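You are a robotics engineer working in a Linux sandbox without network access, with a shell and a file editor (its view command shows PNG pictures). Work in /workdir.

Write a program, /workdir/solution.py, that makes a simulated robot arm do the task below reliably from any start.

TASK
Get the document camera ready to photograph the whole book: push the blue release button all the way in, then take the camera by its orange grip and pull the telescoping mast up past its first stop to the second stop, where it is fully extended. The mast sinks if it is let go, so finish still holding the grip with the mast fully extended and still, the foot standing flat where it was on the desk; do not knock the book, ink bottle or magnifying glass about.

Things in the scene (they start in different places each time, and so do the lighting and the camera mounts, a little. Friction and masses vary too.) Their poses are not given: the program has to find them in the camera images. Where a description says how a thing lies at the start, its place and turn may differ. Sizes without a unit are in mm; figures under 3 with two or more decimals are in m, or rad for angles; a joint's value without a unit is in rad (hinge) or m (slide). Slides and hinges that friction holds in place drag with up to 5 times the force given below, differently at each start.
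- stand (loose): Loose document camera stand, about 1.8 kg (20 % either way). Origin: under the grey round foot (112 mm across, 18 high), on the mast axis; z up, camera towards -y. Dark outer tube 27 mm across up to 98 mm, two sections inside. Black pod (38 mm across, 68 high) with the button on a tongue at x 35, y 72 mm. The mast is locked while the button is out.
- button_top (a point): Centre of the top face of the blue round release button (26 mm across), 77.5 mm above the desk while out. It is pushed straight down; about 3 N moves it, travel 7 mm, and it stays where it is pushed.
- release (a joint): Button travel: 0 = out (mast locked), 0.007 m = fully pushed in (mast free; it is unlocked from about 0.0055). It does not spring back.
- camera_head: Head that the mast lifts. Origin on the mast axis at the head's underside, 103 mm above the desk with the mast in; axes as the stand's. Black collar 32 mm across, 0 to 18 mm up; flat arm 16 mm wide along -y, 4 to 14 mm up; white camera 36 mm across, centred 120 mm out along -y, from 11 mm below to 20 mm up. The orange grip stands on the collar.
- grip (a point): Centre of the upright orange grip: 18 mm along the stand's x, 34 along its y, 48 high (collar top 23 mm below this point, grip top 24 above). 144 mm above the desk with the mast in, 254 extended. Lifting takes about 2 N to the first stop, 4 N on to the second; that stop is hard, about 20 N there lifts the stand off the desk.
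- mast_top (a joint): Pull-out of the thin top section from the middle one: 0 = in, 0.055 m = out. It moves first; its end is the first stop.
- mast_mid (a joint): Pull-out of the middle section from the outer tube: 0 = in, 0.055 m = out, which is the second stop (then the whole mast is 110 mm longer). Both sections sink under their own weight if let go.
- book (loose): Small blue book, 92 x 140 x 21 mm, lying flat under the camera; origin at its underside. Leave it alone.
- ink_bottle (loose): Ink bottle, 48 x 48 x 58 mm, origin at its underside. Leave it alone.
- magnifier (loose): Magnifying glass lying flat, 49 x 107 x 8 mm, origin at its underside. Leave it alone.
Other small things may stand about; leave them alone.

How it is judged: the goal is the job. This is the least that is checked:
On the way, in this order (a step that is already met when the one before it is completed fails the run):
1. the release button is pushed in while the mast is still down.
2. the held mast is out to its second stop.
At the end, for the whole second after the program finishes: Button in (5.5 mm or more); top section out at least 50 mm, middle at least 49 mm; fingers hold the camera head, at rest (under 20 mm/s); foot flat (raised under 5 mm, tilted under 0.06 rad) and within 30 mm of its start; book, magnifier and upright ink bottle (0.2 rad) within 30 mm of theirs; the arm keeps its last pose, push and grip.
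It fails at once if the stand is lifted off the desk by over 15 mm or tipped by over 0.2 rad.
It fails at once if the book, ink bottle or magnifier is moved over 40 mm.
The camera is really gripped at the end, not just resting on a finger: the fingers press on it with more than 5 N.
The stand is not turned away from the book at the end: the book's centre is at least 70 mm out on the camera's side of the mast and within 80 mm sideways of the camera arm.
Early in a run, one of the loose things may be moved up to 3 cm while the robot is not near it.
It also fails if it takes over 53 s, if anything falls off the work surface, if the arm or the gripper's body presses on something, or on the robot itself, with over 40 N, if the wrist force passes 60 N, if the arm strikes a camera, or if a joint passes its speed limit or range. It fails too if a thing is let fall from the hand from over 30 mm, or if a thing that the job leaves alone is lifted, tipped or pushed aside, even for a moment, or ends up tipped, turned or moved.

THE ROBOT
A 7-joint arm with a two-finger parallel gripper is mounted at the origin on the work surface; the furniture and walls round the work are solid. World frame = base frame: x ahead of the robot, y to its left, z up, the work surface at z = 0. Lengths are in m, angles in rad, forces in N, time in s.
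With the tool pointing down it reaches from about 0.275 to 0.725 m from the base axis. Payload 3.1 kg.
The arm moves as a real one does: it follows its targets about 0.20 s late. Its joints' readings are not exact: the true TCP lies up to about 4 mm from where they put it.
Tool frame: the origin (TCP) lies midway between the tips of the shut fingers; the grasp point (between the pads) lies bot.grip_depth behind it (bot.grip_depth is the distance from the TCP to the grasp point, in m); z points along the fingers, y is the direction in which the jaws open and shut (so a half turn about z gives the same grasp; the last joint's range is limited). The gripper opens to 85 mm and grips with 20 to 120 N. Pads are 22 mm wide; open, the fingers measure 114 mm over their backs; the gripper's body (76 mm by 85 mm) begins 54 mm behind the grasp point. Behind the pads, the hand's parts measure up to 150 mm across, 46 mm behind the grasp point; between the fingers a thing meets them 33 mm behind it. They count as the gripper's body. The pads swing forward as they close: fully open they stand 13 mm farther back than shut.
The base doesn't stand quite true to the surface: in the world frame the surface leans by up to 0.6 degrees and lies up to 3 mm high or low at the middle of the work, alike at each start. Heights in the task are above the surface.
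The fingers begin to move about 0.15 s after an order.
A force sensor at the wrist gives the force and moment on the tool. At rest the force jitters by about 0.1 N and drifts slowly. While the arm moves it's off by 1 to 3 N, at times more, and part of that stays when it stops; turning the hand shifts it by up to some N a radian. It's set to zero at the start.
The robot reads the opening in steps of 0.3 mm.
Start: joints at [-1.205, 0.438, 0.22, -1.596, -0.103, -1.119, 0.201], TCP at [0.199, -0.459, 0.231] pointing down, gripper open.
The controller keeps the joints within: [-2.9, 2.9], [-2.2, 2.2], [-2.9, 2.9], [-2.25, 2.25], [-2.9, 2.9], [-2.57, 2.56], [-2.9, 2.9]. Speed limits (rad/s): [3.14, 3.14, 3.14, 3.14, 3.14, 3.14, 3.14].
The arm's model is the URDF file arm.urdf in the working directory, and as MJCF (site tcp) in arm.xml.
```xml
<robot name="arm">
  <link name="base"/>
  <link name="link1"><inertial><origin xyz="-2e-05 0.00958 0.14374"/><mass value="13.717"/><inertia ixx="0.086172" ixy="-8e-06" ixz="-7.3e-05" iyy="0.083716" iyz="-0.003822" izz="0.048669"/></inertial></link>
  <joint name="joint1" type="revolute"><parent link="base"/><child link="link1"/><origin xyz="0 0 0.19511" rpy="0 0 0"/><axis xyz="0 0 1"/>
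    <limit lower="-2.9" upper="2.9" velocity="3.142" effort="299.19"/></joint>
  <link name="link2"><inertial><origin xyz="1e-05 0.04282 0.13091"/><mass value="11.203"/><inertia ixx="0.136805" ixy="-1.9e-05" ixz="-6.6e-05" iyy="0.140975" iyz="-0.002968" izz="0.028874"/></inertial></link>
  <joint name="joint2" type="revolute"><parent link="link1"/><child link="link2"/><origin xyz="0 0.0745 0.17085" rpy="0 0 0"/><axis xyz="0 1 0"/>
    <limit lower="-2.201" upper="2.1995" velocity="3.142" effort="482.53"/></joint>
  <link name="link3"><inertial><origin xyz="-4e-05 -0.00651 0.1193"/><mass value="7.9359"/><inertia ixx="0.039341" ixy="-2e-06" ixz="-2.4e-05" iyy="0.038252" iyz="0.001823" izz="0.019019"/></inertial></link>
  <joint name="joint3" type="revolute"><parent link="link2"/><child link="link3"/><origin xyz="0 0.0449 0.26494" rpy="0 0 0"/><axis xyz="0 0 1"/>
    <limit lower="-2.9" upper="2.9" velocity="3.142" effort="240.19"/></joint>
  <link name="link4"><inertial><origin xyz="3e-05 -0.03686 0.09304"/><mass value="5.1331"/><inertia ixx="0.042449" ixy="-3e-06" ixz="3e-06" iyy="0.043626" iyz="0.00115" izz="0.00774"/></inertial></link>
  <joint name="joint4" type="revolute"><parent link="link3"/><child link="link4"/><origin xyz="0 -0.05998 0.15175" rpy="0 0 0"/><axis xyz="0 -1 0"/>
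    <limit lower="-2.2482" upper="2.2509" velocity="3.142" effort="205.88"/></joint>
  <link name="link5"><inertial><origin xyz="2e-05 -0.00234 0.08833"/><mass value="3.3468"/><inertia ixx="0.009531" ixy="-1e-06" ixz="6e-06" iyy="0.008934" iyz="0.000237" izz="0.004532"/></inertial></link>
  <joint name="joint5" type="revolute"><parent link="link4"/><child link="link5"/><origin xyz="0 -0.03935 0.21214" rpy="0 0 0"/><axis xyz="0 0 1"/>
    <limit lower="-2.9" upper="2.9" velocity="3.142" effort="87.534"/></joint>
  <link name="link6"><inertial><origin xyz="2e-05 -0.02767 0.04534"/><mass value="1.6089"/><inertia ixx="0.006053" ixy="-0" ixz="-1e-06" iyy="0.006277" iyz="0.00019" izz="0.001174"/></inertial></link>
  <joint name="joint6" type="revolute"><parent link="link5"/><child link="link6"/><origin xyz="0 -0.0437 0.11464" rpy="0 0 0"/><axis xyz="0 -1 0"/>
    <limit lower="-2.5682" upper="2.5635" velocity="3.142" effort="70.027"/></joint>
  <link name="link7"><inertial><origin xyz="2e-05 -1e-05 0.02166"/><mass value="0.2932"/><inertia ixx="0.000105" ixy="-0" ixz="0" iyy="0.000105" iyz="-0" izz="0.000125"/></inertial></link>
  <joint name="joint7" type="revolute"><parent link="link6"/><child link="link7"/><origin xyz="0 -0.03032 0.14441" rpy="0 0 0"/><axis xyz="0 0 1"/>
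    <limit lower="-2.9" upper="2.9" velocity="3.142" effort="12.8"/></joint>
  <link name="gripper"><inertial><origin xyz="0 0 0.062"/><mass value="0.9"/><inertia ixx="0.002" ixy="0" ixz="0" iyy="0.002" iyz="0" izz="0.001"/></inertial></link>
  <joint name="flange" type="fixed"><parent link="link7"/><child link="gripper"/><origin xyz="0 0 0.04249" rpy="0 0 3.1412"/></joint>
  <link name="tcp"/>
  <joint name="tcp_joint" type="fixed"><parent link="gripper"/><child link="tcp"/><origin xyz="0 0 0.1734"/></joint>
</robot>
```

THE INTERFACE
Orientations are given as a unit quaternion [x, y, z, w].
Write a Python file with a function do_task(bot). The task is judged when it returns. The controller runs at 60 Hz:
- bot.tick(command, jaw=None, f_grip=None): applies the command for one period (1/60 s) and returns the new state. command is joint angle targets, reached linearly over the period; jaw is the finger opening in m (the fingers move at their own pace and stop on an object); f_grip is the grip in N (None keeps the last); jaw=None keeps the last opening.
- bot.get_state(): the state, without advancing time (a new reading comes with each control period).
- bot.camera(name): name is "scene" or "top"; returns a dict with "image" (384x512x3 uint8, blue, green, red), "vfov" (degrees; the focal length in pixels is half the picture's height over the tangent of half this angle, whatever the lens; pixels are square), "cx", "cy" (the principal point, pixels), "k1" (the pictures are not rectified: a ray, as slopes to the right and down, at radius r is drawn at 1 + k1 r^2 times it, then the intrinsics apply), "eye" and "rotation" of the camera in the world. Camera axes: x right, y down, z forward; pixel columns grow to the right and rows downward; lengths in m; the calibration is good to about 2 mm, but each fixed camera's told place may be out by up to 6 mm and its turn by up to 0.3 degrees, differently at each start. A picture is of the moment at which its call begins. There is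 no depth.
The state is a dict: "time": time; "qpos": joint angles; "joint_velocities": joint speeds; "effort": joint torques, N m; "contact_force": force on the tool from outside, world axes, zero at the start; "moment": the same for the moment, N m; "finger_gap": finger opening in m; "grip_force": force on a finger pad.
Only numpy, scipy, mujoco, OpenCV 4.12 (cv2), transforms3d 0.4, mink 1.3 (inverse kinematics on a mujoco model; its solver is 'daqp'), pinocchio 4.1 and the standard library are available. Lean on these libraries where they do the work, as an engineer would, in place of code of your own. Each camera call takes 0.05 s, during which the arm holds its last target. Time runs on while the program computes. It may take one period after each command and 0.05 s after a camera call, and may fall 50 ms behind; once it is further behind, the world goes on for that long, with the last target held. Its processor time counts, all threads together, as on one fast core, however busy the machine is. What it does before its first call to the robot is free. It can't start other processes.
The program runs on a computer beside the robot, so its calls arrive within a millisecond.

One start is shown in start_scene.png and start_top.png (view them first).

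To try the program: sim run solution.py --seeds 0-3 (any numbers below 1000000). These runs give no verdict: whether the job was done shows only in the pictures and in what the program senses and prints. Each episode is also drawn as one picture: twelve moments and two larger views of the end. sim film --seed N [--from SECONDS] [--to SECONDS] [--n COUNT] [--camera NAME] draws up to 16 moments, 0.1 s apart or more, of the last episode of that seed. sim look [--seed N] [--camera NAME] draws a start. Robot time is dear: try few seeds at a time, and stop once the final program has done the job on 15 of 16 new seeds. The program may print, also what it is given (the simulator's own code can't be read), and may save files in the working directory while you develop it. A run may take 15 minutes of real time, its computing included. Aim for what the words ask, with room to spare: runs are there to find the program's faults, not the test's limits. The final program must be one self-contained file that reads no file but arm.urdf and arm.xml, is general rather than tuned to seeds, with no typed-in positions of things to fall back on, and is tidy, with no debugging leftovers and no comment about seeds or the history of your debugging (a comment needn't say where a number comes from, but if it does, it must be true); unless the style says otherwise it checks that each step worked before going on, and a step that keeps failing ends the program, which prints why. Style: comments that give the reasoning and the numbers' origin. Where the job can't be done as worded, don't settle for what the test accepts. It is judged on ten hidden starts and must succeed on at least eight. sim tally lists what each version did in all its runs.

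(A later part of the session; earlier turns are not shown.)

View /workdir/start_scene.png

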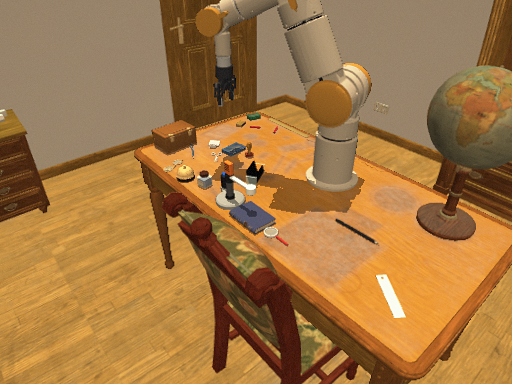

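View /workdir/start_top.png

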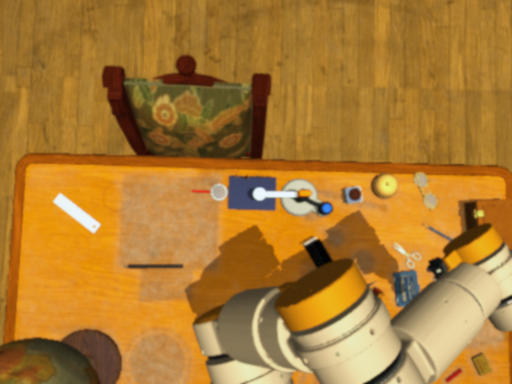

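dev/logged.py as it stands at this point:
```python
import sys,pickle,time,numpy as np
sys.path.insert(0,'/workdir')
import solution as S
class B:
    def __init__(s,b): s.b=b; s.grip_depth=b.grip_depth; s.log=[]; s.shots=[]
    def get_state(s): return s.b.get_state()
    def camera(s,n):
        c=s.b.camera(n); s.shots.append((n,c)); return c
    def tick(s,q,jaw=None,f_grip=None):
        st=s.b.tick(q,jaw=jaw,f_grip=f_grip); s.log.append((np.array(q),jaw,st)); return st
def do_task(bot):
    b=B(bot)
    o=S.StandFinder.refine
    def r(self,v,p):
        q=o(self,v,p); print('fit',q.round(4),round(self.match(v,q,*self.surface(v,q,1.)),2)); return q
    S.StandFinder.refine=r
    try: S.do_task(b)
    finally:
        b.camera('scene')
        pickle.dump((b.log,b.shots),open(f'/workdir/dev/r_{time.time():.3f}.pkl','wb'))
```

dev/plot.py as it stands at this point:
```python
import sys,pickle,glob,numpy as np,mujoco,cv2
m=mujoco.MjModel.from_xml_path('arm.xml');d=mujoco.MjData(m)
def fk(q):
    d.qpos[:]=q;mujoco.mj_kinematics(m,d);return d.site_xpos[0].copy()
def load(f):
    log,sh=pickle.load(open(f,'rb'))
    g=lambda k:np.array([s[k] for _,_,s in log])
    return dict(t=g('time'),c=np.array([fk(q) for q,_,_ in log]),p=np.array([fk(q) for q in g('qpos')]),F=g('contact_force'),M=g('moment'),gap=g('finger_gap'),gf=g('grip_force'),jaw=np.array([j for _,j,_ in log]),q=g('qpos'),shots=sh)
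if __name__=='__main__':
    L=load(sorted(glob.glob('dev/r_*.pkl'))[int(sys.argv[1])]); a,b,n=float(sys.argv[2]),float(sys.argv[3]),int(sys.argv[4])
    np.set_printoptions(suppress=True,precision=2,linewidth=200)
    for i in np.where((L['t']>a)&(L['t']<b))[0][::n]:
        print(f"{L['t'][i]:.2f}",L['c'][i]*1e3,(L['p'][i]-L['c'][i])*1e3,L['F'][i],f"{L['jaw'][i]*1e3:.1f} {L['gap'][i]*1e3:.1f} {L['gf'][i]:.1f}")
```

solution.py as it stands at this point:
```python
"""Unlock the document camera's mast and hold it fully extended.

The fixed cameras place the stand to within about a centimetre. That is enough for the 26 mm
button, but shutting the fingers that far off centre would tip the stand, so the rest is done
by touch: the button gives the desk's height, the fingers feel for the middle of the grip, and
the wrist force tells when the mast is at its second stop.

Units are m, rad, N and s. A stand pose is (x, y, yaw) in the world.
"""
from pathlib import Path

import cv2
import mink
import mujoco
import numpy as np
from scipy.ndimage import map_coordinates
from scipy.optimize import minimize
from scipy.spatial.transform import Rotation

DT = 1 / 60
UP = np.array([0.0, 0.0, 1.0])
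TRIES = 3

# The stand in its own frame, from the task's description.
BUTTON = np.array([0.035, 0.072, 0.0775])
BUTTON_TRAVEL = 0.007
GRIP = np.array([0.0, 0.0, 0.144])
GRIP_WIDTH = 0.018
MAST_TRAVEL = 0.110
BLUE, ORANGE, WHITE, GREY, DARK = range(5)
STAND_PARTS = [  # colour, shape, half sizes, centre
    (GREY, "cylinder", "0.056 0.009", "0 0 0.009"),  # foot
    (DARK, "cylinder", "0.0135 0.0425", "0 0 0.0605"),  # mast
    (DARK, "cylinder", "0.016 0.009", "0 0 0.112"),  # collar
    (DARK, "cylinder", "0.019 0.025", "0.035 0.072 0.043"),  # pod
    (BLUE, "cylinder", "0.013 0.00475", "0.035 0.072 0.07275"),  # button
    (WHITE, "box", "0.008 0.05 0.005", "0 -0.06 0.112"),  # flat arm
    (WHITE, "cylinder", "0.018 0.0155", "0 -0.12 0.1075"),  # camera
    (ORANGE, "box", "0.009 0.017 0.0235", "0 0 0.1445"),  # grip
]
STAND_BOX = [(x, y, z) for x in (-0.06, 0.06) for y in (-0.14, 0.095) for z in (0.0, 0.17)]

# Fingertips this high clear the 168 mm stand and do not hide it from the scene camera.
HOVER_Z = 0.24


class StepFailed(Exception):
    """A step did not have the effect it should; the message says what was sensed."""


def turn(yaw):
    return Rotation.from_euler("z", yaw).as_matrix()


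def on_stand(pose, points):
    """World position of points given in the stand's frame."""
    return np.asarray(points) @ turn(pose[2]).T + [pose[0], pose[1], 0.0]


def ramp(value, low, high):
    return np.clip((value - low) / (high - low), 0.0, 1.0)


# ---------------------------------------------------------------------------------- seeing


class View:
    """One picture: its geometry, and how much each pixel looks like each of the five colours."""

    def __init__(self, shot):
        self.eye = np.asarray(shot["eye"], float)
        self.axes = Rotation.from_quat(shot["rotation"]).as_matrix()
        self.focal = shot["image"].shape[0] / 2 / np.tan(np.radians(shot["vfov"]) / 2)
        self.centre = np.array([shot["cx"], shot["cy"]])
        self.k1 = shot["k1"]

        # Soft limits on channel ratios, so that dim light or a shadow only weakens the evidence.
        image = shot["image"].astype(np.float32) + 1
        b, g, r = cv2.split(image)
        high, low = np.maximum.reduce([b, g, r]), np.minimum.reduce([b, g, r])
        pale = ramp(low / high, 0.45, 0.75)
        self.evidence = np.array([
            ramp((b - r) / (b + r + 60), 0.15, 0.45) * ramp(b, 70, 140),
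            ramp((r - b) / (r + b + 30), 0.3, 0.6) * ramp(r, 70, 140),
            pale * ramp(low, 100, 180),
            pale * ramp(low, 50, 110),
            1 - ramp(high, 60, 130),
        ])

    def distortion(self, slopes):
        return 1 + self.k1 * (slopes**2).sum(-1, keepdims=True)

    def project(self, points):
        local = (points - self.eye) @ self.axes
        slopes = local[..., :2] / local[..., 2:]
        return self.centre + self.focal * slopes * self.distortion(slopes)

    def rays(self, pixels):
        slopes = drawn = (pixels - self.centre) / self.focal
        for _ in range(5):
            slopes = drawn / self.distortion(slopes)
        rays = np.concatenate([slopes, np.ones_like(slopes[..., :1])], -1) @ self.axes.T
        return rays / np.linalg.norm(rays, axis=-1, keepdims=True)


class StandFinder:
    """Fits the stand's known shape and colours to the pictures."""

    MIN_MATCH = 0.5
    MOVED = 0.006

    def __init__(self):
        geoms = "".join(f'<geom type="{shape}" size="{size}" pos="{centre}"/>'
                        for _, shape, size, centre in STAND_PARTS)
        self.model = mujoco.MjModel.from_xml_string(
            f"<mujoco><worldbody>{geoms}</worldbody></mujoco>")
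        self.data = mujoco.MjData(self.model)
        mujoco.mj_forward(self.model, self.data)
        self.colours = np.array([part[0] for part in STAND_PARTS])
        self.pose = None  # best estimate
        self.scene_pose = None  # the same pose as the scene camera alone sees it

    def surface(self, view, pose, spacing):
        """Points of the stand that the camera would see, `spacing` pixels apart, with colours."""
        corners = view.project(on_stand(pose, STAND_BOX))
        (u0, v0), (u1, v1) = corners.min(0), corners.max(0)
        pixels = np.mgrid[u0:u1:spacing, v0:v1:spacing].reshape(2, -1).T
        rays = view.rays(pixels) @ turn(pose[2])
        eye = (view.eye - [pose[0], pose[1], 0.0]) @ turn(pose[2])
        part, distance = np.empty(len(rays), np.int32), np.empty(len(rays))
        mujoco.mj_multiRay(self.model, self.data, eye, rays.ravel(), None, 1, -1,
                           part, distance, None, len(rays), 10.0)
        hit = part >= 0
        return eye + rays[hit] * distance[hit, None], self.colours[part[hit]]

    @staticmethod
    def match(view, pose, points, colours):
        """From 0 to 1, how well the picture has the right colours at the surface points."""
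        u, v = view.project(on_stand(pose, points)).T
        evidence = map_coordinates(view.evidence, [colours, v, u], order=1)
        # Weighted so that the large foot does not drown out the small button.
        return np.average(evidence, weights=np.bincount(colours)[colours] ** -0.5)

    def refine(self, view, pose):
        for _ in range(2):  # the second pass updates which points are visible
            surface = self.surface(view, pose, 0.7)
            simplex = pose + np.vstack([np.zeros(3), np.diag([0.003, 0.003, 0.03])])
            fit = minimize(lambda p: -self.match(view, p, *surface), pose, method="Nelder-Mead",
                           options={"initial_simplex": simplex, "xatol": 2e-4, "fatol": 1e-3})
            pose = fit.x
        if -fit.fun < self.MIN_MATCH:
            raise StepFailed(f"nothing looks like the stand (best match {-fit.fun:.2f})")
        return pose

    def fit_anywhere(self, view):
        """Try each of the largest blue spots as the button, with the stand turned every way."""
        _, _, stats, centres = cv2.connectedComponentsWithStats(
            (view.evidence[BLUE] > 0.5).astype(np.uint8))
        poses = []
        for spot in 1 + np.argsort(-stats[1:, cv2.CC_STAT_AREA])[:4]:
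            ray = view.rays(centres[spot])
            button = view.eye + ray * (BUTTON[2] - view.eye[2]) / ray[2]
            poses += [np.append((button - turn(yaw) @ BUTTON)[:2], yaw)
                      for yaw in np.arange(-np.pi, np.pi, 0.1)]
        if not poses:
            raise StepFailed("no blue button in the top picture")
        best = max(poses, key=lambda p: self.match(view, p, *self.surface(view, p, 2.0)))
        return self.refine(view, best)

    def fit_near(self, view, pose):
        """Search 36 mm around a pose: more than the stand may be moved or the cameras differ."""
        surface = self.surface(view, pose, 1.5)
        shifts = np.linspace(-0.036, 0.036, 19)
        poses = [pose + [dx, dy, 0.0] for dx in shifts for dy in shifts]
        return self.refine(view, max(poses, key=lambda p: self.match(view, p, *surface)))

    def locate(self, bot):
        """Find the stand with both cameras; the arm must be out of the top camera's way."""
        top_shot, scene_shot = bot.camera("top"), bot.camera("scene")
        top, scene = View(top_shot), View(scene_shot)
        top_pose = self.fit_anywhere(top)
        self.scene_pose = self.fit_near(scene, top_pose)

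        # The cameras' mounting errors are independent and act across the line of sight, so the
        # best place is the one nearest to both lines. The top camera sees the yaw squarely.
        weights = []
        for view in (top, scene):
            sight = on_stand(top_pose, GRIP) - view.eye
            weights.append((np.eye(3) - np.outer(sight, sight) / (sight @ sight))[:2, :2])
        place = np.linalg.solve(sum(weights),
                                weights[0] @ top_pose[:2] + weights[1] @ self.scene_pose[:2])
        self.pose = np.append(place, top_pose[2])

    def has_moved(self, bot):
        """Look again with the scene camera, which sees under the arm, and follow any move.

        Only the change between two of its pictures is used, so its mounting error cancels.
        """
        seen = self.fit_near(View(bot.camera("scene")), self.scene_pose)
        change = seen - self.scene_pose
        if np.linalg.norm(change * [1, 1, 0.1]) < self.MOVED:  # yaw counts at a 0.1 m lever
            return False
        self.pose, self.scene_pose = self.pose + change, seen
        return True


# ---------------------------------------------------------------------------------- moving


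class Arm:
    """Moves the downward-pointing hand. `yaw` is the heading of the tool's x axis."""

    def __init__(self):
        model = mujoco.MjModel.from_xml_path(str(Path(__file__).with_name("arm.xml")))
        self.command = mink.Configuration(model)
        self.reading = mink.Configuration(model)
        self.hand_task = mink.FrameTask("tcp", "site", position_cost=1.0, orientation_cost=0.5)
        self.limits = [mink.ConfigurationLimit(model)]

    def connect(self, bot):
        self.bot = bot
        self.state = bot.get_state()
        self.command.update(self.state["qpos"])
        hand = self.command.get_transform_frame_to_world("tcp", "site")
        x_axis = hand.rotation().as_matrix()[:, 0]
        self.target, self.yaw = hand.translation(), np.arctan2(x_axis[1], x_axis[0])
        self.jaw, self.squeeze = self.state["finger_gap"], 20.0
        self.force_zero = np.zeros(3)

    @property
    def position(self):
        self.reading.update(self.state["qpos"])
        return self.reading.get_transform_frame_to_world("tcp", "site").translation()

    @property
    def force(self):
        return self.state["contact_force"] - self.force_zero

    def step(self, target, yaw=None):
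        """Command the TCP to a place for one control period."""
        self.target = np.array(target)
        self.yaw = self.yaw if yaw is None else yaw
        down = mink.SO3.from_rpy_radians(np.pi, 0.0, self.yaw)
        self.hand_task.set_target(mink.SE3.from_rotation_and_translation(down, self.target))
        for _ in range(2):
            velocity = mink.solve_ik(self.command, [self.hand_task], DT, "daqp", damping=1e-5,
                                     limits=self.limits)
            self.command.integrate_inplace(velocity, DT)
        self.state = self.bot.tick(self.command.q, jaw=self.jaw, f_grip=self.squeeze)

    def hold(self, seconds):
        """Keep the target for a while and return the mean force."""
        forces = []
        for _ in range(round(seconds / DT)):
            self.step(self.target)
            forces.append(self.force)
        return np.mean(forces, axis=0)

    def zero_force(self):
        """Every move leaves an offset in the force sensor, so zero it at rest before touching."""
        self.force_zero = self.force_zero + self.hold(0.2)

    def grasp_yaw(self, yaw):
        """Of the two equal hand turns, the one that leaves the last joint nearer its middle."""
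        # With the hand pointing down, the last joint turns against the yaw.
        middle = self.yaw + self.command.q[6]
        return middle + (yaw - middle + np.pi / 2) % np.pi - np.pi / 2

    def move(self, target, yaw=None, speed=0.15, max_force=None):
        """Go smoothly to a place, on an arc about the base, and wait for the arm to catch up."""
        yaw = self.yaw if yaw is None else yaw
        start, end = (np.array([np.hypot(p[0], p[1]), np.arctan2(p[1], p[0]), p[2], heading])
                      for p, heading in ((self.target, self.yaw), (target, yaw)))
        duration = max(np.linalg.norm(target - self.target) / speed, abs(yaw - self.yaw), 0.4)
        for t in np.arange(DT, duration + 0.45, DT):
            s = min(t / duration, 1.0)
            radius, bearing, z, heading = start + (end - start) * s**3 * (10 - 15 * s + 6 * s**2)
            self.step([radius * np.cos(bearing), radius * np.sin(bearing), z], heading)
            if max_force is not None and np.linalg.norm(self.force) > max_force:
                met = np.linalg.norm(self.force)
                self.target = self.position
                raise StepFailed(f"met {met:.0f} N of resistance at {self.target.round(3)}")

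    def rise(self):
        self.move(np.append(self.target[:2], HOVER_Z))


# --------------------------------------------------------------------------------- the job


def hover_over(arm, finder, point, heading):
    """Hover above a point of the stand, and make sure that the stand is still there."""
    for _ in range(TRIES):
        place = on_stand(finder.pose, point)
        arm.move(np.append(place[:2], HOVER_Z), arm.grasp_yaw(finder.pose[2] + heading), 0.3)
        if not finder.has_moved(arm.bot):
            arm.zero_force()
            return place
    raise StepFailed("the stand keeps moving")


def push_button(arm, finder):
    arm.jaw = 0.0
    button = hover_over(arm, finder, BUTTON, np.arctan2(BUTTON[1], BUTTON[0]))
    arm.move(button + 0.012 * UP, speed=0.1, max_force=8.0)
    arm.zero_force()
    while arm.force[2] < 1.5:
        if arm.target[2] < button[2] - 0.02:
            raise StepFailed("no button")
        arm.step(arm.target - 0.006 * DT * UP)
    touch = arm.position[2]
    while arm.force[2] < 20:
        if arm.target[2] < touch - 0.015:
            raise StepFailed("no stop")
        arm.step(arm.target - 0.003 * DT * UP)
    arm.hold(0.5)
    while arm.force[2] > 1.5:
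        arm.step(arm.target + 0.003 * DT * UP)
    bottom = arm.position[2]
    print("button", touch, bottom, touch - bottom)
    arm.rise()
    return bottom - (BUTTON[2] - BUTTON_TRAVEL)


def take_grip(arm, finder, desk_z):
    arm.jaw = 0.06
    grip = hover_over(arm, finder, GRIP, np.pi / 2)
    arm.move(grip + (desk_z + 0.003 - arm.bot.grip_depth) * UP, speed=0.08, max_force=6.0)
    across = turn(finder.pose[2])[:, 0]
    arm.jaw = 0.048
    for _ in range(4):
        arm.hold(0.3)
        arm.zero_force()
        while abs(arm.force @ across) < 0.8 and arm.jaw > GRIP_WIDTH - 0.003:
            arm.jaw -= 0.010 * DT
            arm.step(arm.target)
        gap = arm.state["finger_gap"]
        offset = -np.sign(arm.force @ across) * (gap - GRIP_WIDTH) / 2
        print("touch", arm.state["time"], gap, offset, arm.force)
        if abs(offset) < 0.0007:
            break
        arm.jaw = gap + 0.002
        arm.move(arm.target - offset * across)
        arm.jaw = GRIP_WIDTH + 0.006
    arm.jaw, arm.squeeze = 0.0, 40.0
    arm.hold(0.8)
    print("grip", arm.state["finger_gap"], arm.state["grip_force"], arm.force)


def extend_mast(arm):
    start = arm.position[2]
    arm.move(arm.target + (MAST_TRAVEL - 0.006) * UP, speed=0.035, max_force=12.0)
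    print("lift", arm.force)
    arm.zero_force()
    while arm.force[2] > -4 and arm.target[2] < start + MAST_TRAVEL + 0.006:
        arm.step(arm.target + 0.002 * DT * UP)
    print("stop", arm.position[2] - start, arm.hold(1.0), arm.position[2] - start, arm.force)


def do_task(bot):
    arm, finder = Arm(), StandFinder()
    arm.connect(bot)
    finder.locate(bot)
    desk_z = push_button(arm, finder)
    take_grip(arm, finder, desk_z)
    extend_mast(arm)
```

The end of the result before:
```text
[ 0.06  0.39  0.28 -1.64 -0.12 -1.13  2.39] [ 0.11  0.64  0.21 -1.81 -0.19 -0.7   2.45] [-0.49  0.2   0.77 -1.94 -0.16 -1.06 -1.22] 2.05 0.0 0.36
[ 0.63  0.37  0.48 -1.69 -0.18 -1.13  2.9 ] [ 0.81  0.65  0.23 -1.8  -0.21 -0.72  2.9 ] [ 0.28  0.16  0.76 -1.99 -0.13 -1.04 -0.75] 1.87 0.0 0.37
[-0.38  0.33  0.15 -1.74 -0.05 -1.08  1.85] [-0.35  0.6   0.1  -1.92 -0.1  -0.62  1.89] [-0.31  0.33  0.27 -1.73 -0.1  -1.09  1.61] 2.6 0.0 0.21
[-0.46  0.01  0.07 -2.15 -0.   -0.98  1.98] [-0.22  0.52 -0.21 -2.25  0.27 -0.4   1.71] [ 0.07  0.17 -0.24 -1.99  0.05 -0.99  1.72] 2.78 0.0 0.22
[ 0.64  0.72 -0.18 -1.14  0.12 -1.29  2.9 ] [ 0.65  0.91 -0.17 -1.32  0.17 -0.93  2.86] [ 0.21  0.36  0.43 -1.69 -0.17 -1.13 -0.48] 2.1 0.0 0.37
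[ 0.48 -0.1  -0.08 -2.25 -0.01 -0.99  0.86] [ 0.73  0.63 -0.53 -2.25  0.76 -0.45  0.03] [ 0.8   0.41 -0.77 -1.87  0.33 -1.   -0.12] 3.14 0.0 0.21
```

```bash
cd /workdir; python - <<'E'
s=open('solution.py').read()
a=s.index("    def grasp_yaw"); b=s.index("    def move(")
s=s[:a]+'''    def nearest_yaw(self, target, yaw):
        """Of the two equal hand turns at a place, the one that moves the last joint less.

        That joint starts near its middle, so this keeps it well inside its range.
        """
        swing = np.arctan2(target[1], target[0]) - np.arctan2(self.target[1], self.target[0])
        carried = self.yaw + swing
        return carried + (yaw - carried + np.pi / 2) % np.pi - np.pi / 2

'''+s[b:]
s=s.replace("arm.grasp_yaw(finder.pose[2] + heading), 0.3)","arm.nearest_yaw(place, finder.pose[2] + heading), 0.25)")
s=s.replace("""        self.limits = [""","""        # Holding joint 3 takes up the spare freedom, so the elbow does not wander.
        self.elbow_task = mink.PostureTask(model, cost=[0, 0, 0.05, 0, 0, 0, 0])
        self.limits = [""")
s=s.replace("""        hand = self.command.get""","""        self.elbow_task.set_target_from_configuration(self.command)
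        hand = self.command.get""")
s=s.replace("""[self.hand_task], DT, "daqp", damping=1e-5,
                                     limits=self.limits)""","""[self.hand_task, self.elbow_task], DT, "daqp",
                                     damping=1e-5, limits=self.limits)""")
open('solution.py','w').write(s)
E
cat > dev/dry.py <<'E'
import sys; sys.path.insert(0,'.')
import solution as S, numpy as np, time
class B:
    q=np.array([-1.205,0.438,0.22,-1.6017,-0.103,-1.119,0.201]); v=0
    def get_state(s): return dict(qpos=s.q,finger_gap=.085,contact_force=np.zeros(3))
    def tick(s,q,**k): s.v=max(s.v,abs(q-s.q).max()*60); s.q=q.copy(); return s.get_state()
for pose in ([.45,0,0],[.31,.3,.28],[.45,-.1,3.1],[.36,-.1,2.8],[.3,-.25,3.4],[.45,.2,-.4],[.4,0,1.57]):
    a=S.Arm(); b=B(); a.connect(b); t=time.process_time()
    p=S.on_stand(pose,S.BUTTON); a.move(np.append(p[:2],.24),a.nearest_yaw(p,pose[2]+1.118),.25); q1=b.q; a.move(p); q2=b.q; e=np.linalg.norm(a.position-p)
    a.rise(); p=S.on_stand(pose,S.GRIP); a.move(np.append(p[:2],.24),a.nearest_yaw(p,pose[2]+1.57),.25)
    print(q1.round(2),q2.round(2),b.q.round(2),round(b.v,2),round(e,5),round(time.process_time()-t,2))
E
python dev/dry.py; sim run dev/logged.py --seeds 1
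```

```text
[ 0.1   0.41  0.22 -1.61 -0.1  -1.13 -0.77] [ 0.1   0.64  0.22 -1.82 -0.2  -0.7  -0.68] [-0.05  0.32  0.22 -1.75 -0.08 -1.08 -1.37] 2.48 0.0 0.24
[ 0.82  0.43  0.22 -1.59 -0.1  -1.14 -0.34] [ 0.82  0.65  0.22 -1.79 -0.2  -0.72 -0.25] [ 0.72  0.28  0.22 -1.81 -0.07 -1.06 -0.88] 2.26 0.0 0.27
[-0.44  0.31  0.22 -1.76 -0.08 -1.07 -1.27] [-0.43  0.57  0.22 -1.98 -0.21 -0.61 -1.15] [-0.26  0.34  0.22 -1.71 -0.08 -1.09 -1.55] 1.23 0.0 0.24
[-0.51  0.09  0.22 -2.07 -0.02 -0.99 -1.06] [-0.4   0.46  0.1  -2.25 -0.1  -0.44 -1.  ] [-0.31  0.16  0.22 -1.98 -0.04 -1.01 -1.3 ] 1.22 0.00195 0.22
[-0.9   0.29  0.22 -1.8  -0.07 -1.06  1.11] [-0.9   0.55  0.22 -2.02 -0.21 -0.59  1.23] [-0.74  0.19  0.22 -1.93 -0.05 -1.02  0.82] 2.75 0.0 0.18
[ 0.43  0.59  0.22 -1.31 -0.13 -1.26 -0.07] [ 0.42  0.78  0.22 -1.51 -0.2  -0.87 -0.01] [ 0.37  0.41  0.22 -1.61 -0.1  -1.13 -0.55] 2.01 0.0 0.26
[ 0.07  0.06  0.22 -2.09 -0.02 -0.99  0.75] [ 0.24  0.47  0.04 -2.25 -0.04 -0.43  0.76] [-0.05  0.21  0.22 -1.9  -0.05 -1.03  0.2 ] 2.29 0.00273 0.23
seed 1: ran (34.55 s, 0.27 s of it while the program computed)
  peaks (forces smoothed over 0.04 s; joint_speed as a share of its limit): {'wrist_N': 24.99, 'joint_speed': 0.5}
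  printed:
    fit [ 0.4477  0.173  -0.1542] 0.81
    fit [ 0.4579  0.1679 -0.1577] 0.79
    fit [ 0.4579  0.1684 -0.1636] 0.79
    button 0.07863974088804904 0.07212607217805159 0.00651366870999745
    fit [ 0.4583  0.1682 -0.1581] 0.77
    touch 22.15 0.02006 0.0010300000000000014 [-0.86733285  0.24970676  0.7416526 ]
    touch 24.4 0.01768 -0.00015999999999999868 [-0.29357704 -0.26971751  0.14347813]
    grip 0.01768 39.9419367313385 [-0.71462659 -0.30380891  1.12816895]
    lift [-0.11551693  0.88652416 -5.77008505]
    stop 0.11004205490969773 [  0.10217968  -0.86438381 -12.15653928] 0.11048738062354088 [ -0.12800979  -1.43709143 -15.16332023]
seed 1 drawn, picture: /workdir/pics/film_17_1.png
1 run
```

```bash
cd /workdir; python dev/plot.py -1 0 7 20; echo; python dev/plot.py -1 7 12.5 5; echo; python dev/plot.py -1 17 27 10; echo;  python dev/plot.py -1 27 40 6
```

View /workdir/pics/film_17_1.png

```text
0.28 [ 198.56 -455.63  229.38] [-0.05 -0.03  0.03] [-0.14  0.1  -0.38] 0.0 85.3 0.0
0.61 [ 208.35 -452.01  229.52] [-9.58 -2.91 -0.12] [-0.48  0.06 -0.45] 0.0 59.2 0.0
0.94 [ 257.78 -429.99  230.23] [-31.99 -13.52  -0.3 ] [-1.    0.97 -0.48] 0.0 7.1 0.0
1.27 [ 349.27 -369.72  231.67] [-52.58 -39.17   0.99] [0.16 0.72 0.7 ] 0.0 0.0 0.0
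1.61 [ 451.71 -254.89  233.66] [-54.25 -70.84   0.61] [-0.77  2.6  -1.48] 0.0 0.0 0.0
1.94 [520.74 -97.02 235.85] [-31.37 -91.9    0.45] [ 2.88  2.48 -0.59] 0.0 0.0 0.0
2.27 [536.24  60.38 237.81] [ -1.62 -86.     0.51] [2.34 2.21 1.2 ] 0.0 0.0 0.0
2.61 [518.46 173.36 239.21] [ 12.92 -57.23   0.82] [-0.05  2.69  1.33] 0.0 0.0 0.0
2.94 [501.31 226.43 239.88] [  9.02 -23.24   1.21] [-1.05  2.25  0.47] 0.0 0.0 0.0
3.27 [497.77 235.5  240.  ] [ 1.44 -3.09  0.28] [-0.04  2.21 -0.32] 0.0 0.0 0.0
3.61 [497.77 235.5  240.  ] [ 0.28 -0.52 -0.  ] [-0.05  2.31 -0.17] 0.0 0.0 0.0
4.04 [497.77 235.5  239.98] [ 0.    0.01 -0.01] [-0.39  2.45 -0.26] 0.0 0.0 0.0
4.38 [497.77 235.5  225.41] [ 0.91  0.32 13.02] [-0.05  2.03  0.88] 0.0 0.0 0.0
4.71 [497.77 235.5  174.56] [ 0.07  0.91 30.46] [ 0.57  0.9  -0.26] 0.0 0.0 0.0
5.04 [497.77 235.5  116.78] [-0.5   1.61 30.47] [-0.87  2.38  0.14] 0.0 0.0 0.0
5.38 [497.77 235.5   90.51] [-1.36  1.93 10.78] [-0.49  1.71 -1.1 ] 0.0 0.0 0.0
5.71 [497.77 235.5   89.5 ] [-0.08  1.01  1.04] [-0.55  1.89 -0.25] 0.0 0.0 0.0
6.04 [497.77 235.5   89.5 ] [0.05 0.3  0.2 ] [-0.53  1.8   0.14] 0.0 0.0 0.0
6.38 [497.77 235.5   88.2 ] [0.04 0.24 1.  ] [-1.02  2.17  0.11] 0.0 0.0 0.0
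6.71 [497.77 235.5   86.2 ] [-0.08  0.2   1.06] [-0.53  1.99  0.41] 0.0 0.0 0.0

7.01 [497.77 235.5   84.4 ] [-0.04  0.22  1.09] [0.12 1.86 0.3 ] 0.0 0.0 0.0
7.09 [497.77 235.5   83.9 ] [-0.04  0.13  1.09] [0.01 1.93 0.03] 0.0 0.0 0.0
7.17 [497.77 235.5   83.4 ] [ 0.07 -0.13  1.14] [-0.28  1.93  0.04] 0.0 0.0 0.0
7.26 [497.77 235.5   82.9 ] [-0.   -0.05  1.12] [-0.44  1.8   0.  ] 0.0 0.0 0.0
7.34 [497.77 235.5   82.4 ] [ 0.03 -0.12  1.11] [-0.48  2.03  0.28] 0.0 0.0 0.0
7.42 [497.77 235.5   81.9 ] [ 0.03 -0.06  1.13] [-0.71  1.67  0.12] 0.0 0.0 0.0
7.51 [497.77 235.5   81.4 ] [ 0.02 -0.07  1.11] [-0.76  1.73  0.43] 0.0 0.0 0.0
7.59 [497.77 235.5   80.9 ] [ 0.02 -0.08  1.12] [-0.53  1.86  0.13] 0.0 0.0 0.0
7.67 [497.77 235.5   80.4 ] [ 0.01 -0.07  1.13] [-0.13  1.72  0.06] 0.0 0.0 0.0
7.76 [497.77 235.5   79.9 ] [ 0.02 -0.06  1.13] [0.01 1.55 0.45] 0.0 0.0 0.0
7.84 [497.77 235.5   79.4 ] [ 0.01 -0.04  1.13] [-0.29  2.22  0.34] 0.0 0.0 0.0
7.92 [497.77 235.5   78.9 ] [ 0.   -0.04  1.11] [-0.33  1.6   0.24] 0.0 0.0 0.0
8.01 [497.77 235.5   78.4 ] [ 0.03 -0.03  1.13] [-0.03  1.81  0.39] 0.0 0.0 0.0
8.09 [497.77 235.5   77.9 ] [-0.01 -0.01  1.13] [-0.15  1.78  0.57] 0.0 0.0 0.0
8.18 [497.77 235.5   77.45] [0.07 0.03 1.13] [-0.35  2.24  2.93] 0.0 0.0 1.2
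8.26 [497.77 235.5   77.2 ] [0.09 0.03 1.04] [-0.9   1.85  2.76] 0.0 0.0 1.2
8.34 [497.77 235.5   76.95] [0.09 0.01 0.84] [-0.38  1.65  2.72] 0.0 0.0 1.2
8.43 [497.77 235.5   76.7 ] [0.08 0.02 0.71] [-0.85  1.77  2.57] 0.0 0.0 1.2
8.51 [497.77 235.5   76.45] [0.07 0.03 0.67] [-0.68  1.8   2.8 ] 0.0 0.0 1.2
8.59 [497.77 235.5   76.2 ] [ 0.09 -0.02  0.62] [-0.9   2.56  2.66] 0.0 0.0 1.2
8.68 [497.77 235.5   75.95] [ 0.12 -0.03  0.59] [-1.19  2.89  2.64] 0.0 0.0 1.2
8.76 [497.77 235.5   75.7 ] [ 0.1  -0.04  0.58] [-0.83  3.    2.72] 0.0 0.0 1.2
8.84 [497.77 235.5   75.45] [ 0.11 -0.07  0.57] [-1.15  3.15  2.85] 0.0 0.0 1.2
8.93 [497.77 235.5   75.2 ] [ 0.14 -0.02  0.59] [-1.48  3.38  2.64] 0.0 0.0 1.2
9.01 [497.77 235.5   74.95] [ 0.11 -0.06  0.58] [-1.2   3.28  2.47] 0.0 0.0 1.2
9.09 [497.77 235.5   74.7 ] [ 0.12 -0.08  0.57] [-0.96  3.23  2.45] 0.0 0.0 1.2
9.18 [497.77 235.5   74.45] [ 0.11 -0.08  0.58] [-0.7   3.09  2.67] 0.0 0.0 1.2
9.26 [497.77 235.5   74.2 ] [ 0.1  -0.05  0.57] [-0.84  3.43  2.83] 0.0 0.0 1.2
9.34 [497.77 235.5   73.95] [ 0.11 -0.07  0.58] [-1.02  3.39  2.62] 0.0 0.0 1.2
9.43 [497.77 235.5   73.7 ] [ 0.11 -0.06  0.57] [-0.99  3.59  2.48] 0.0 0.0 1.2
9.51 [497.77 235.5   73.45] [ 0.11 -0.06  0.57] [-0.72  3.32  2.55] 0.0 0.0 1.2
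9.59 [497.77 235.5   73.2 ] [ 0.1  -0.05  0.57] [-0.6   3.58  2.74] 0.0 0.0 1.2
9.68 [497.77 235.5   72.95] [ 0.1  -0.05  0.57] [-0.3   3.69  2.67] 0.0 0.0 1.2
9.76 [497.77 235.5   72.7 ] [ 0.1  -0.06  0.57] [-0.65  3.53  2.92] 0.0 0.0 1.2
9.84 [497.77 235.5   72.45] [ 0.09 -0.06  0.57] [-0.7   3.5   2.95] 0.0 0.0 1.2
9.93 [497.77 235.5   72.2 ] [ 0.1  -0.05  0.57] [-0.88  3.52  2.7 ] 0.0 0.0 1.2
10.01 [497.77 235.5   71.95] [ 0.09 -0.06  0.57] [-0.64  3.38  2.4 ] 0.0 0.0 1.2
10.09 [497.77 235.5   71.7 ] [ 0.1  -0.03  0.58] [-0.33  3.45  2.56] 0.0 0.0 1.2
10.18 [497.77 235.5   71.45] [ 0.1  -0.02  0.57] [-0.27  3.62  3.48] 0.0 0.0 1.6
10.26 [497.77 235.5   71.2 ] [ 0.15 -0.01  0.72] [-0.67  3.58  5.06] 0.0 0.0 2.5
10.34 [497.77 235.5   70.95] [0.23 0.03 0.88] [-1.11  3.62  7.26] 0.0 0.0 3.6
10.43 [497.77 235.5   70.7 ] [0.29 0.08 1.04] [-1.76  3.79  9.54] 0.0 0.0 4.6
10.51 [497.77 235.5   70.45] [0.36 0.09 1.2 ] [-1.95  3.89 11.48] 0.0 0.0 5.6
10.59 [497.77 235.5   70.2 ] [0.44 0.13 1.39] [-2.78  3.98 13.12] 0.0 0.0 6.5
10.68 [497.77 235.5   69.95] [0.48 0.16 1.53] [-3.27  3.99 15.07] 0.0 0.0 7.5
10.76 [497.77 235.5   69.7 ] [0.54 0.22 1.7 ] [-3.89  4.02 16.85] 0.0 0.0 8.4
10.84 [497.77 235.5   69.45] [0.63 0.23 1.87] [-4.11  4.11 18.98] 0.0 0.0 9.4
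10.93 [497.77 235.5   69.25] [0.66 0.27 1.97] [-4.52  4.16 20.83] 0.0 0.0 10.4
11.01 [497.77 235.5   69.25] [0.73 0.3  1.91] [-5.13  4.3  22.56] 0.0 0.0 11.3
11.09 [497.77 235.5   69.25] [0.77 0.29 1.86] [-5.29  4.32 23.57] 0.0 0.0 11.8
11.18 [497.77 235.5   69.25] [0.77 0.32 1.83] [-5.32  4.41 23.92] 0.0 0.0 12.0
11.26 [497.77 235.5   69.25] [0.81 0.33 1.84] [-5.35  4.49 24.23] 0.0 0.0 12.0
11.34 [497.77 235.5   69.25] [0.81 0.33 1.84] [-5.62  4.31 23.97] 0.0 0.0 12.1
11.43 [497.77 235.5   69.3 ] [0.78 0.32 1.76] [-5.24  4.57 24.16] 0.0 0.0 12.1
11.51 [497.77 235.5   69.55] [0.8  0.31 1.53] [-5.39  4.34 24.18] 0.0 0.0 12.1
11.59 [497.77 235.5   69.8 ] [0.79 0.33 1.28] [-5.54  4.17 24.22] 0.0 0.0 12.1
11.68 [497.77 235.5   70.05] [0.77 0.31 1.01] [-5.26  4.25 24.29] 0.0 0.0 12.1
11.76 [497.77 235.5   70.3 ] [0.8  0.3  0.77] [-5.37  4.47 24.26] 0.0 0.0 12.1
11.84 [497.77 235.5   70.55] [0.8  0.33 0.53] [-5.51  4.13 24.34] 0.0 0.0 12.1
11.93 [497.77 235.5   70.8 ] [0.8  0.32 0.28] [-5.5   4.35 24.28] 0.0 0.0 12.1
12.01 [497.77 235.5   71.05] [0.8  0.32 0.02] [-5.45  4.23 24.34] 0.0 0.0 12.1
12.09 [497.77 235.5   71.3 ] [ 0.8   0.32 -0.23] [-5.34  4.28 24.28] 0.0 0.0 12.1
12.18 [497.77 235.5   71.55] [ 0.79  0.34 -0.47] [-5.67  4.27 24.17] 0.0 0.0 12.1
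12.26 [497.77 235.5   71.8 ] [ 0.8   0.32 -0.73] [-5.5   4.53 24.34] 0.0 0.0 12.1
12.34 [497.77 235.5   72.05] [ 0.79  0.33 -0.97] [-5.48  4.25 24.07] 0.0 0.0 12.1
12.43 [497.77 235.5   72.3 ] [ 0.81  0.32 -1.22] [-5.49  4.35 24.3 ] 0.0 0.0 12.1

17.02 [452.13 169.73 238.8 ] [ 0.03 -0.32  1.12] [-0.92  1.99 -0.  ] 60.0 59.8 0.0
17.18 [452.13 169.73 230.79] [ 0.33 -0.04  8.33] [-0.94  2.53  0.16] 60.0 59.8 0.0
17.35 [452.13 169.73 213.9 ] [ 0.69  1.45 19.89] [-0.31  1.85  0.06] 60.0 59.8 0.0
17.52 [452.13 169.73 190.65] [ 0.26  0.63 25.12] [-0.1   2.08  0.12] 60.0 59.8 0.0
17.68 [452.13 169.73 166.1 ] [ 0.11  0.42 27.1 ] [-1.29  1.98  0.11] 60.0 59.8 0.0
17.85 [452.13 169.73 145.8 ] [ 0.    0.13 23.6 ] [ 0.04  2.11 -0.15] 60.0 59.8 0.0
18.02 [452.13 169.73 133.68] [-0.25 -0.12 15.31] [-0.85  2.18 -0.18] 60.0 59.8 0.0
18.18 [452.13 169.73 130.01] [-0.08 -0.4   6.19] [-0.52  2.03  0.06] 60.0 59.8 0.0
18.35 [452.13 169.73 129.93] [ 0.24 -0.39  1.54] [-0.53  1.97  0.2 ] 60.0 59.8 0.0
18.52 [452.13 169.73 129.93] [ 0.49 -0.32  0.66] [-0.91  2.    0.29] 60.0 59.8 0.0
18.68 [452.13 169.73 129.93] [ 0.37 -0.4   0.29] [-0.61  1.92  0.18] 60.0 59.8 0.0
18.85 [452.13 169.73 129.93] [ 0.3  -0.45  0.11] [-0.36  1.91  0.05] 48.0 58.5 0.0
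19.02 [452.13 169.73 129.93] [ 0.24 -0.48  0.02] [-0.59  1.59 -0.05] 48.0 47.9 0.0
19.18 [452.13 169.73 129.93] [ 0.23 -0.51  0.01] [-0.81  1.42  0.11] 48.0 47.9 0.0
19.35 [452.13 169.73 129.93] [ 0.09 -0.05  0.01] [-0.43  2.04 -0.16] 46.3 47.9 0.0
19.52 [452.13 169.73 129.93] [-0.03  0.16 -0.01] [-0.37  1.48  0.04] 44.7 46.2 0.0
19.68 [452.13 169.73 129.93] [-0.01  0.17  0.  ] [-0.58  1.57 -0.22] 43.0 44.5 0.0
19.85 [452.13 169.73 129.93] [-0.01  0.17 -0.  ] [-0.46  1.59  0.01] 41.3 42.8 0.0
20.02 [452.13 169.73 129.93] [-0.03  0.15 -0.02] [-0.47  1.61 -0.02] 39.7 41.1 0.0
20.18 [452.13 169.73 129.93] [-0.02  0.15 -0.01] [-0.49  1.38 -0.28] 38.0 39.4 0.0
20.35 [452.13 169.73 129.93] [-0.03  0.15 -0.02] [-0.34  1.41 -0.13] 36.3 37.7 0.0
20.52 [452.13 169.73 129.93] [-0.02  0.16 -0.  ] [-0.65  1.62 -0.2 ] 34.7 36.4 0.0
20.68 [452.13 169.73 129.93] [-0.03  0.17 -0.02] [-0.39  1.56 -0.02] 33.0 34.7 0.0
20.85 [452.13 169.73 129.93] [-0.    0.16 -0.  ] [-0.56  1.49 -0.13] 31.3 33.0 0.0
21.02 [452.13 169.73 129.93] [-0.02  0.16 -0.01] [-0.59  1.28 -0.04] 29.7 31.3 0.0
21.18 [452.13 169.73 129.93] [-0.01  0.17 -0.  ] [-0.53  1.28 -0.13] 28.0 29.6 0.0
21.35 [452.13 169.73 129.93] [-0.01  0.15 -0.  ] [-0.55  1.58 -0.15] 26.3 27.9 0.0
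21.52 [452.13 169.73 129.93] [-0.01  0.15  0.  ] [-0.58  1.46 -0.02] 24.7 26.2 0.0
21.68 [452.13 169.73 129.93] [-0.02  0.14 -0.02] [-0.42  1.56  0.1 ] 23.0 24.5 0.0
21.85 [452.13 169.73 129.93] [-0.02  0.16 -0.  ] [-0.48  1.5  -0.06] 21.3 22.8 0.0
22.02 [452.13 169.73 129.93] [-0.02  0.14 -0.01] [-0.54  1.57 -0.22] 19.7 21.1 0.0
22.18 [452.12 169.73 129.93] [-0.24  0.18 -0.04] [-2.28  2.2   1.55] 22.1 19.7 0.8
22.35 [451.62 169.81 129.93] [ 0.55  0.14 -0.02] [-0.18  2.17  0.58] 22.1 21.8 0.0
22.52 [451.12 169.89 129.93] [ 0.41 -0.13 -0.38] [-0.68  1.6   0.41] 22.1 22.1 0.0
22.68 [451.11 169.89 129.93] [-0.23  0.04 -0.7 ] [-0.73  2.07  0.38] 22.1 22.1 0.0
22.85 [451.11 169.89 129.93] [-0.33  0.06 -0.76] [-0.55  2.01  0.05] 22.1 22.1 0.0
23.02 [451.11 169.89 129.93] [-0.34  0.03 -0.76] [-0.59  2.45  0.3 ] 24.0 22.1 0.0
23.18 [451.11 169.89 129.93] [-0.34  0.05 -0.76] [-0.85  2.22  0.32] 24.0 23.8 0.0
23.35 [451.11 169.89 129.93] [-0.34  0.02 -0.77] [-0.7   2.3   0.43] 24.0 24.1 0.0
23.52 [451.11 169.89 129.93] [-0.36  0.03 -0.77] [-0.43  2.28  0.35] 23.7 24.1 0.0
23.68 [451.11 169.89 129.93] [-0.24  0.05 -0.51] [-0.64  2.4   0.02] 22.0 23.5 0.0
23.85 [451.11 169.89 129.93] [-0.01  0.13 -0.05] [-0.31  1.75  0.37] 20.3 21.8 0.0
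24.02 [451.11 169.89 129.93] [-0.    0.15 -0.03] [-0.39  2.15 -0.08] 18.7 20.4 0.0
24.18 [451.11 169.89 129.93] [0.01 0.12 0.  ] [-0.56  2.01  0.08] 17.0 18.7 0.0
24.35 [451.11 169.89 129.93] [0.03 0.12 0.04] [-1.21  1.93  1.14] 15.3 17.7 19.6
24.52 [451.11 169.89 129.93] [0.04 0.15 0.07] [-1.48  2.33  1.39] 0.0 17.7 39.9
24.68 [451.11 169.89 129.93] [0.03 0.11 0.06] [-1.36  2.01  1.68] 0.0 17.7 39.9
24.85 [451.11 169.89 129.93] [0.03 0.13 0.07] [-1.08  1.87  1.65] 0.0 17.7 39.9
25.02 [451.11 169.89 129.93] [0.05 0.14 0.08] [-1.34  1.94  1.55] 0.0 17.7 39.9
25.18 [451.11 169.89 129.93] [0.04 0.14 0.07] [-1.48  2.13  1.48] 0.0 17.7 39.9
25.35 [451.11 169.89 130.05] [ 0.05  0.14 -0.05] [-1.42  1.75  1.57] 0.0 17.7 39.9
25.52 [451.11 169.89 130.99] [ 0.05  0.14 -1.  ] [-1.53  2.1   1.57] 0.0 17.7 39.9
25.68 [451.11 169.89 133.38] [ 0.06  0.16 -2.8 ] [-1.83  1.83 -1.79] 0.0 17.7 39.6
25.85 [451.11 169.89 137.55] [-0.09 -0.02 -4.95] [ 1.16  4.72 -1.97] 0.0 17.7 39.5
26.02 [451.11 169.89 143.59] [-0.13 -0.1  -6.56] [ 0.32  3.94 -1.97] 0.0 17.7 39.5
26.18 [451.11 169.89 151.38] [-0.12 -0.04 -8.33] [ 0.46  4.03 -2.5 ] 0.0 17.7 39.5
26.35 [451.11 169.89 160.63] [-0.13 -0.02 -9.92] [ 0.45  3.06 -2.36] 0.0 17.7 39.4
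26.52 [451.11 169.89 170.93] [ -0.13  -0.   -11.13] [ 0.73  2.88 -2.24] 0.0 17.7 39.4
26.68 [451.11 169.89 181.77] [ -0.15   0.03 -11.85] [ 0.17  2.84 -1.83] 0.0 17.7 39.4
26.85 [451.11 169.89 192.62] [ -0.15   0.05 -11.98] [-0.41  2.23 -1.89] 0.0 17.7 39.4

27.02 [451.11 169.89 202.94] [ -0.23   0.08 -11.81] [ 1.15  2.26 -5.14] 0.0 17.7 39.5
27.12 [451.11 169.89 208.66] [ -0.24   0.1  -11.2 ] [ 0.55  1.46 -5.03] 0.0 17.7 39.5
27.22 [451.11 169.89 213.92] [ -0.26   0.14 -10.39] [ 1.02  1.31 -5.26] 0.0 17.7 39.5
27.32 [451.11 169.89 218.62] [-0.25  0.14 -9.44] [ 0.76  1.12 -4.94] 0.0 17.7 39.5
27.42 [451.11 169.89 222.72] [-0.26  0.17 -8.4 ] [ 0.77  1.25 -5.18] 0.0 17.7 39.5
27.52 [451.11 169.89 226.15] [-0.24  0.2  -7.24] [ 0.5   0.81 -4.93] 0.0 17.7 39.5
27.62 [451.11 169.89 228.91] [-0.26  0.2  -6.03] [ 0.64  0.99 -4.89] 0.0 17.7 39.5
27.72 [451.11 169.89 231.  ] [-0.27  0.2  -4.8 ] [ 0.39  1.15 -5.21] 0.0 17.7 39.6
27.82 [451.11 169.89 232.46] [-0.28  0.22 -3.61] [ 0.22  0.74 -4.95] 0.0 17.7 39.6
27.92 [451.11 169.89 233.35] [-0.24  0.14 -2.52] [-0.3   1.52 -5.55] 0.0 17.7 39.6
28.02 [451.11 169.89 233.79] [-0.19  0.11 -1.59] [-0.37  2.14 -4.98] 0.0 17.7 39.6
28.12 [451.11 169.89 233.92] [-0.19  0.07 -0.86] [-0.34  2.54 -5.09] 0.0 17.7 39.6
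28.22 [451.11 169.89 233.93] [-0.18  0.03 -0.42] [-0.53  3.17 -5.5 ] 0.0 17.7 39.6
28.32 [451.11 169.89 233.93] [-0.15  0.02 -0.22] [-0.37  2.85 -5.33] 0.0 17.7 39.6
28.42 [451.11 169.89 233.93] [-0.16  0.02 -0.15] [-0.6   3.   -5.46] 0.0 17.7 39.7
28.52 [451.11 169.89 233.93] [-0.13  0.02 -0.09] [-0.68  2.81 -5.26] 0.0 17.7 39.6
28.62 [451.11 169.89 233.93] [-0.13 -0.   -0.07] [-0.77  3.22 -5.35] 0.0 17.7 39.6
28.72 [451.11 169.89 233.93] [-0.14 -0.   -0.06] [-0.87  3.01 -5.3 ] 0.0 17.7 39.7
28.82 [451.11 169.89 233.93] [-0.13 -0.03 -0.06] [-0.97  3.13 -5.48] 0.0 17.7 39.7
28.92 [451.11 169.89 234.13] [-0.11 -0.01 -0.24] [-0.93  3.05 -5.55] 0.0 17.7 39.7
29.02 [451.11 169.89 234.33] [-0.09  0.01 -0.36] [-1.06  3.08 -5.54] 0.0 17.7 39.7
29.12 [451.11 169.89 234.53] [-0.1  -0.03 -0.37] [-0.76  3.65 -5.62] 0.0 17.7 39.6
29.22 [451.11 169.89 234.73] [-0.11 -0.04 -0.38] [-1.14  3.63 -5.5 ] 0.0 17.7 39.6
29.32 [451.11 169.89 234.93] [-0.09 -0.03 -0.37] [-1.24  3.59 -5.48] 0.0 17.7 39.6
29.42 [451.11 169.89 235.13] [-0.09 -0.04 -0.4 ] [-1.5   3.82 -5.46] 0.0 17.7 39.6
29.52 [451.11 169.89 235.33] [-0.07 -0.06 -0.38] [-1.44  3.8  -5.28] 0.0 17.7 39.7
29.62 [451.11 169.89 235.53] [-0.06 -0.05 -0.37] [-1.55  3.69 -5.37] 0.0 17.7 39.6
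29.72 [451.11 169.89 235.73] [-0.06 -0.06 -0.38] [-1.58  3.78 -5.23] 0.0 17.7 39.6
29.82 [451.11 169.89 235.93] [-0.06 -0.07 -0.38] [-1.91  3.75 -5.59] 0.0 17.7 39.7
29.92 [451.11 169.89 236.13] [-0.04 -0.07 -0.37] [-1.77  3.59 -5.19] 0.0 17.7 39.7
30.02 [451.11 169.89 236.33] [-0.06 -0.03 -0.38] [-2.01  3.39 -5.58] 0.0 17.7 39.7
30.12 [451.11 169.89 236.53] [-0.05 -0.02 -0.39] [-2.18  3.23 -5.2 ] 0.0 17.7 39.6
30.22 [451.11 169.89 236.73] [-0.03 -0.02 -0.37] [-2.15  3.53 -5.34] 0.0 17.7 39.6
30.32 [451.11 169.89 236.93] [-0.03 -0.03 -0.37] [-2.39  3.57 -5.31] 0.0 17.7 39.6
30.42 [451.11 169.89 237.13] [-0.03 -0.02 -0.39] [-2.08  3.8  -5.48] 0.0 17.7 39.6
30.52 [451.11 169.89 237.33] [-0.03 -0.02 -0.39] [-2.09  3.77 -5.52] 0.0 17.7 39.7
30.62 [451.11 169.89 237.53] [ 0.   -0.03 -0.37] [-2.2   3.73 -5.14] 0.0 17.7 39.7
30.72 [451.11 169.89 237.73] [ 0.02 -0.06 -0.36] [-2.21  4.14 -5.34] 0.0 17.7 39.6
30.82 [451.11 169.89 237.93] [ 0.02 -0.06 -0.37] [-2.36  3.8  -5.43] 0.0 17.7 39.7
30.92 [451.11 169.89 238.13] [ 0.   -0.03 -0.37] [-1.93  3.28 -5.38] 0.0 17.7 39.6
31.02 [451.11 169.89 238.33] [ 0.    0.   -0.36] [-2.21  3.16 -5.36] 0.0 17.7 39.6
31.12 [451.11 169.89 238.53] [-0.01 -0.01 -0.38] [-2.3   3.24 -5.47] 0.0 17.7 39.6
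31.22 [451.11 169.89 238.73] [ 0.01 -0.02 -0.36] [-2.4   3.47 -5.12] 0.0 17.7 39.6
31.32 [451.11 169.89 238.93] [ 0.01  0.02 -0.37] [-2.28  3.04 -5.22] 0.0 17.7 39.6
31.42 [451.11 169.89 239.13] [-0.02  0.04 -0.36] [-2.01  2.62 -5.17] 0.0 17.7 39.6
31.52 [451.11 169.89 239.33] [-0.01  0.02 -0.37] [-2.28  2.57 -5.02] 0.0 17.7 39.6
31.62 [451.11 169.89 239.53] [ 0.    0.02 -0.37] [-2.64  2.93 -5.37] 0.0 17.7 39.6
31.72 [451.11 169.89 239.73] [-0.02  0.   -0.38] [-2.82  2.76 -5.41] 0.0 17.7 39.6
31.82 [451.11 169.89 239.93] [-0.01  0.02 -0.37] [-2.98  3.   -5.1 ] 0.0 17.7 39.7
31.92 [451.11 169.89 240.13] [-0.03  0.06 -0.38] [-2.42  2.8  -5.45] 0.0 17.7 39.6
32.02 [451.11 169.89 240.33] [-0.01  0.06 -0.36] [-2.49  2.89 -5.41] 0.0 17.7 39.6
32.12 [451.11 169.89 240.53] [-0.05  0.05 -0.52] [-2.01  2.72 -7.66] 0.0 17.7 39.3
32.22 [451.11 169.89 240.69] [-0.08  0.03 -0.63] [-1.7   2.67 -9.88] 0.0 17.7 39.2
32.32 [451.11 169.89 240.69] [-0.12  0.02 -0.6 ] [ -1.26   2.54 -12.59] 0.0 17.7 39.3
32.42 [451.11 169.89 240.69] [-0.15 -0.01 -0.56] [ -0.62   2.84 -14.85] 0.0 17.7 39.3
32.52 [451.11 169.89 240.69] [-0.18  0.   -0.54] [ -0.4    2.7  -16.89] 0.0 17.7 39.4
32.62 [451.11 169.89 240.69] [-0.34 -0.15 -0.51] [ -0.67   2.26 -17.97] 0.0 17.7 39.4
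32.72 [451.11 169.89 240.69] [-0.42 -0.18 -0.47] [ -0.64   2.15 -18.63] 0.0 17.7 39.4
32.82 [451.11 169.89 240.69] [-0.46 -0.2  -0.41] [ -0.5    2.18 -19.4 ] 0.0 17.7 39.5
32.92 [451.11 169.89 240.69] [-0.47 -0.17 -0.35] [ -0.71   1.82 -20.11] 0.0 17.7 39.5
33.02 [451.11 169.89 240.69] [-0.49 -0.17 -0.32] [ -0.93   1.77 -20.35] 0.0 17.7 39.5
33.12 [451.11 169.89 240.69] [-0.49 -0.16 -0.26] [ -1.19   2.   -20.94] 0.0 17.7 39.5
```

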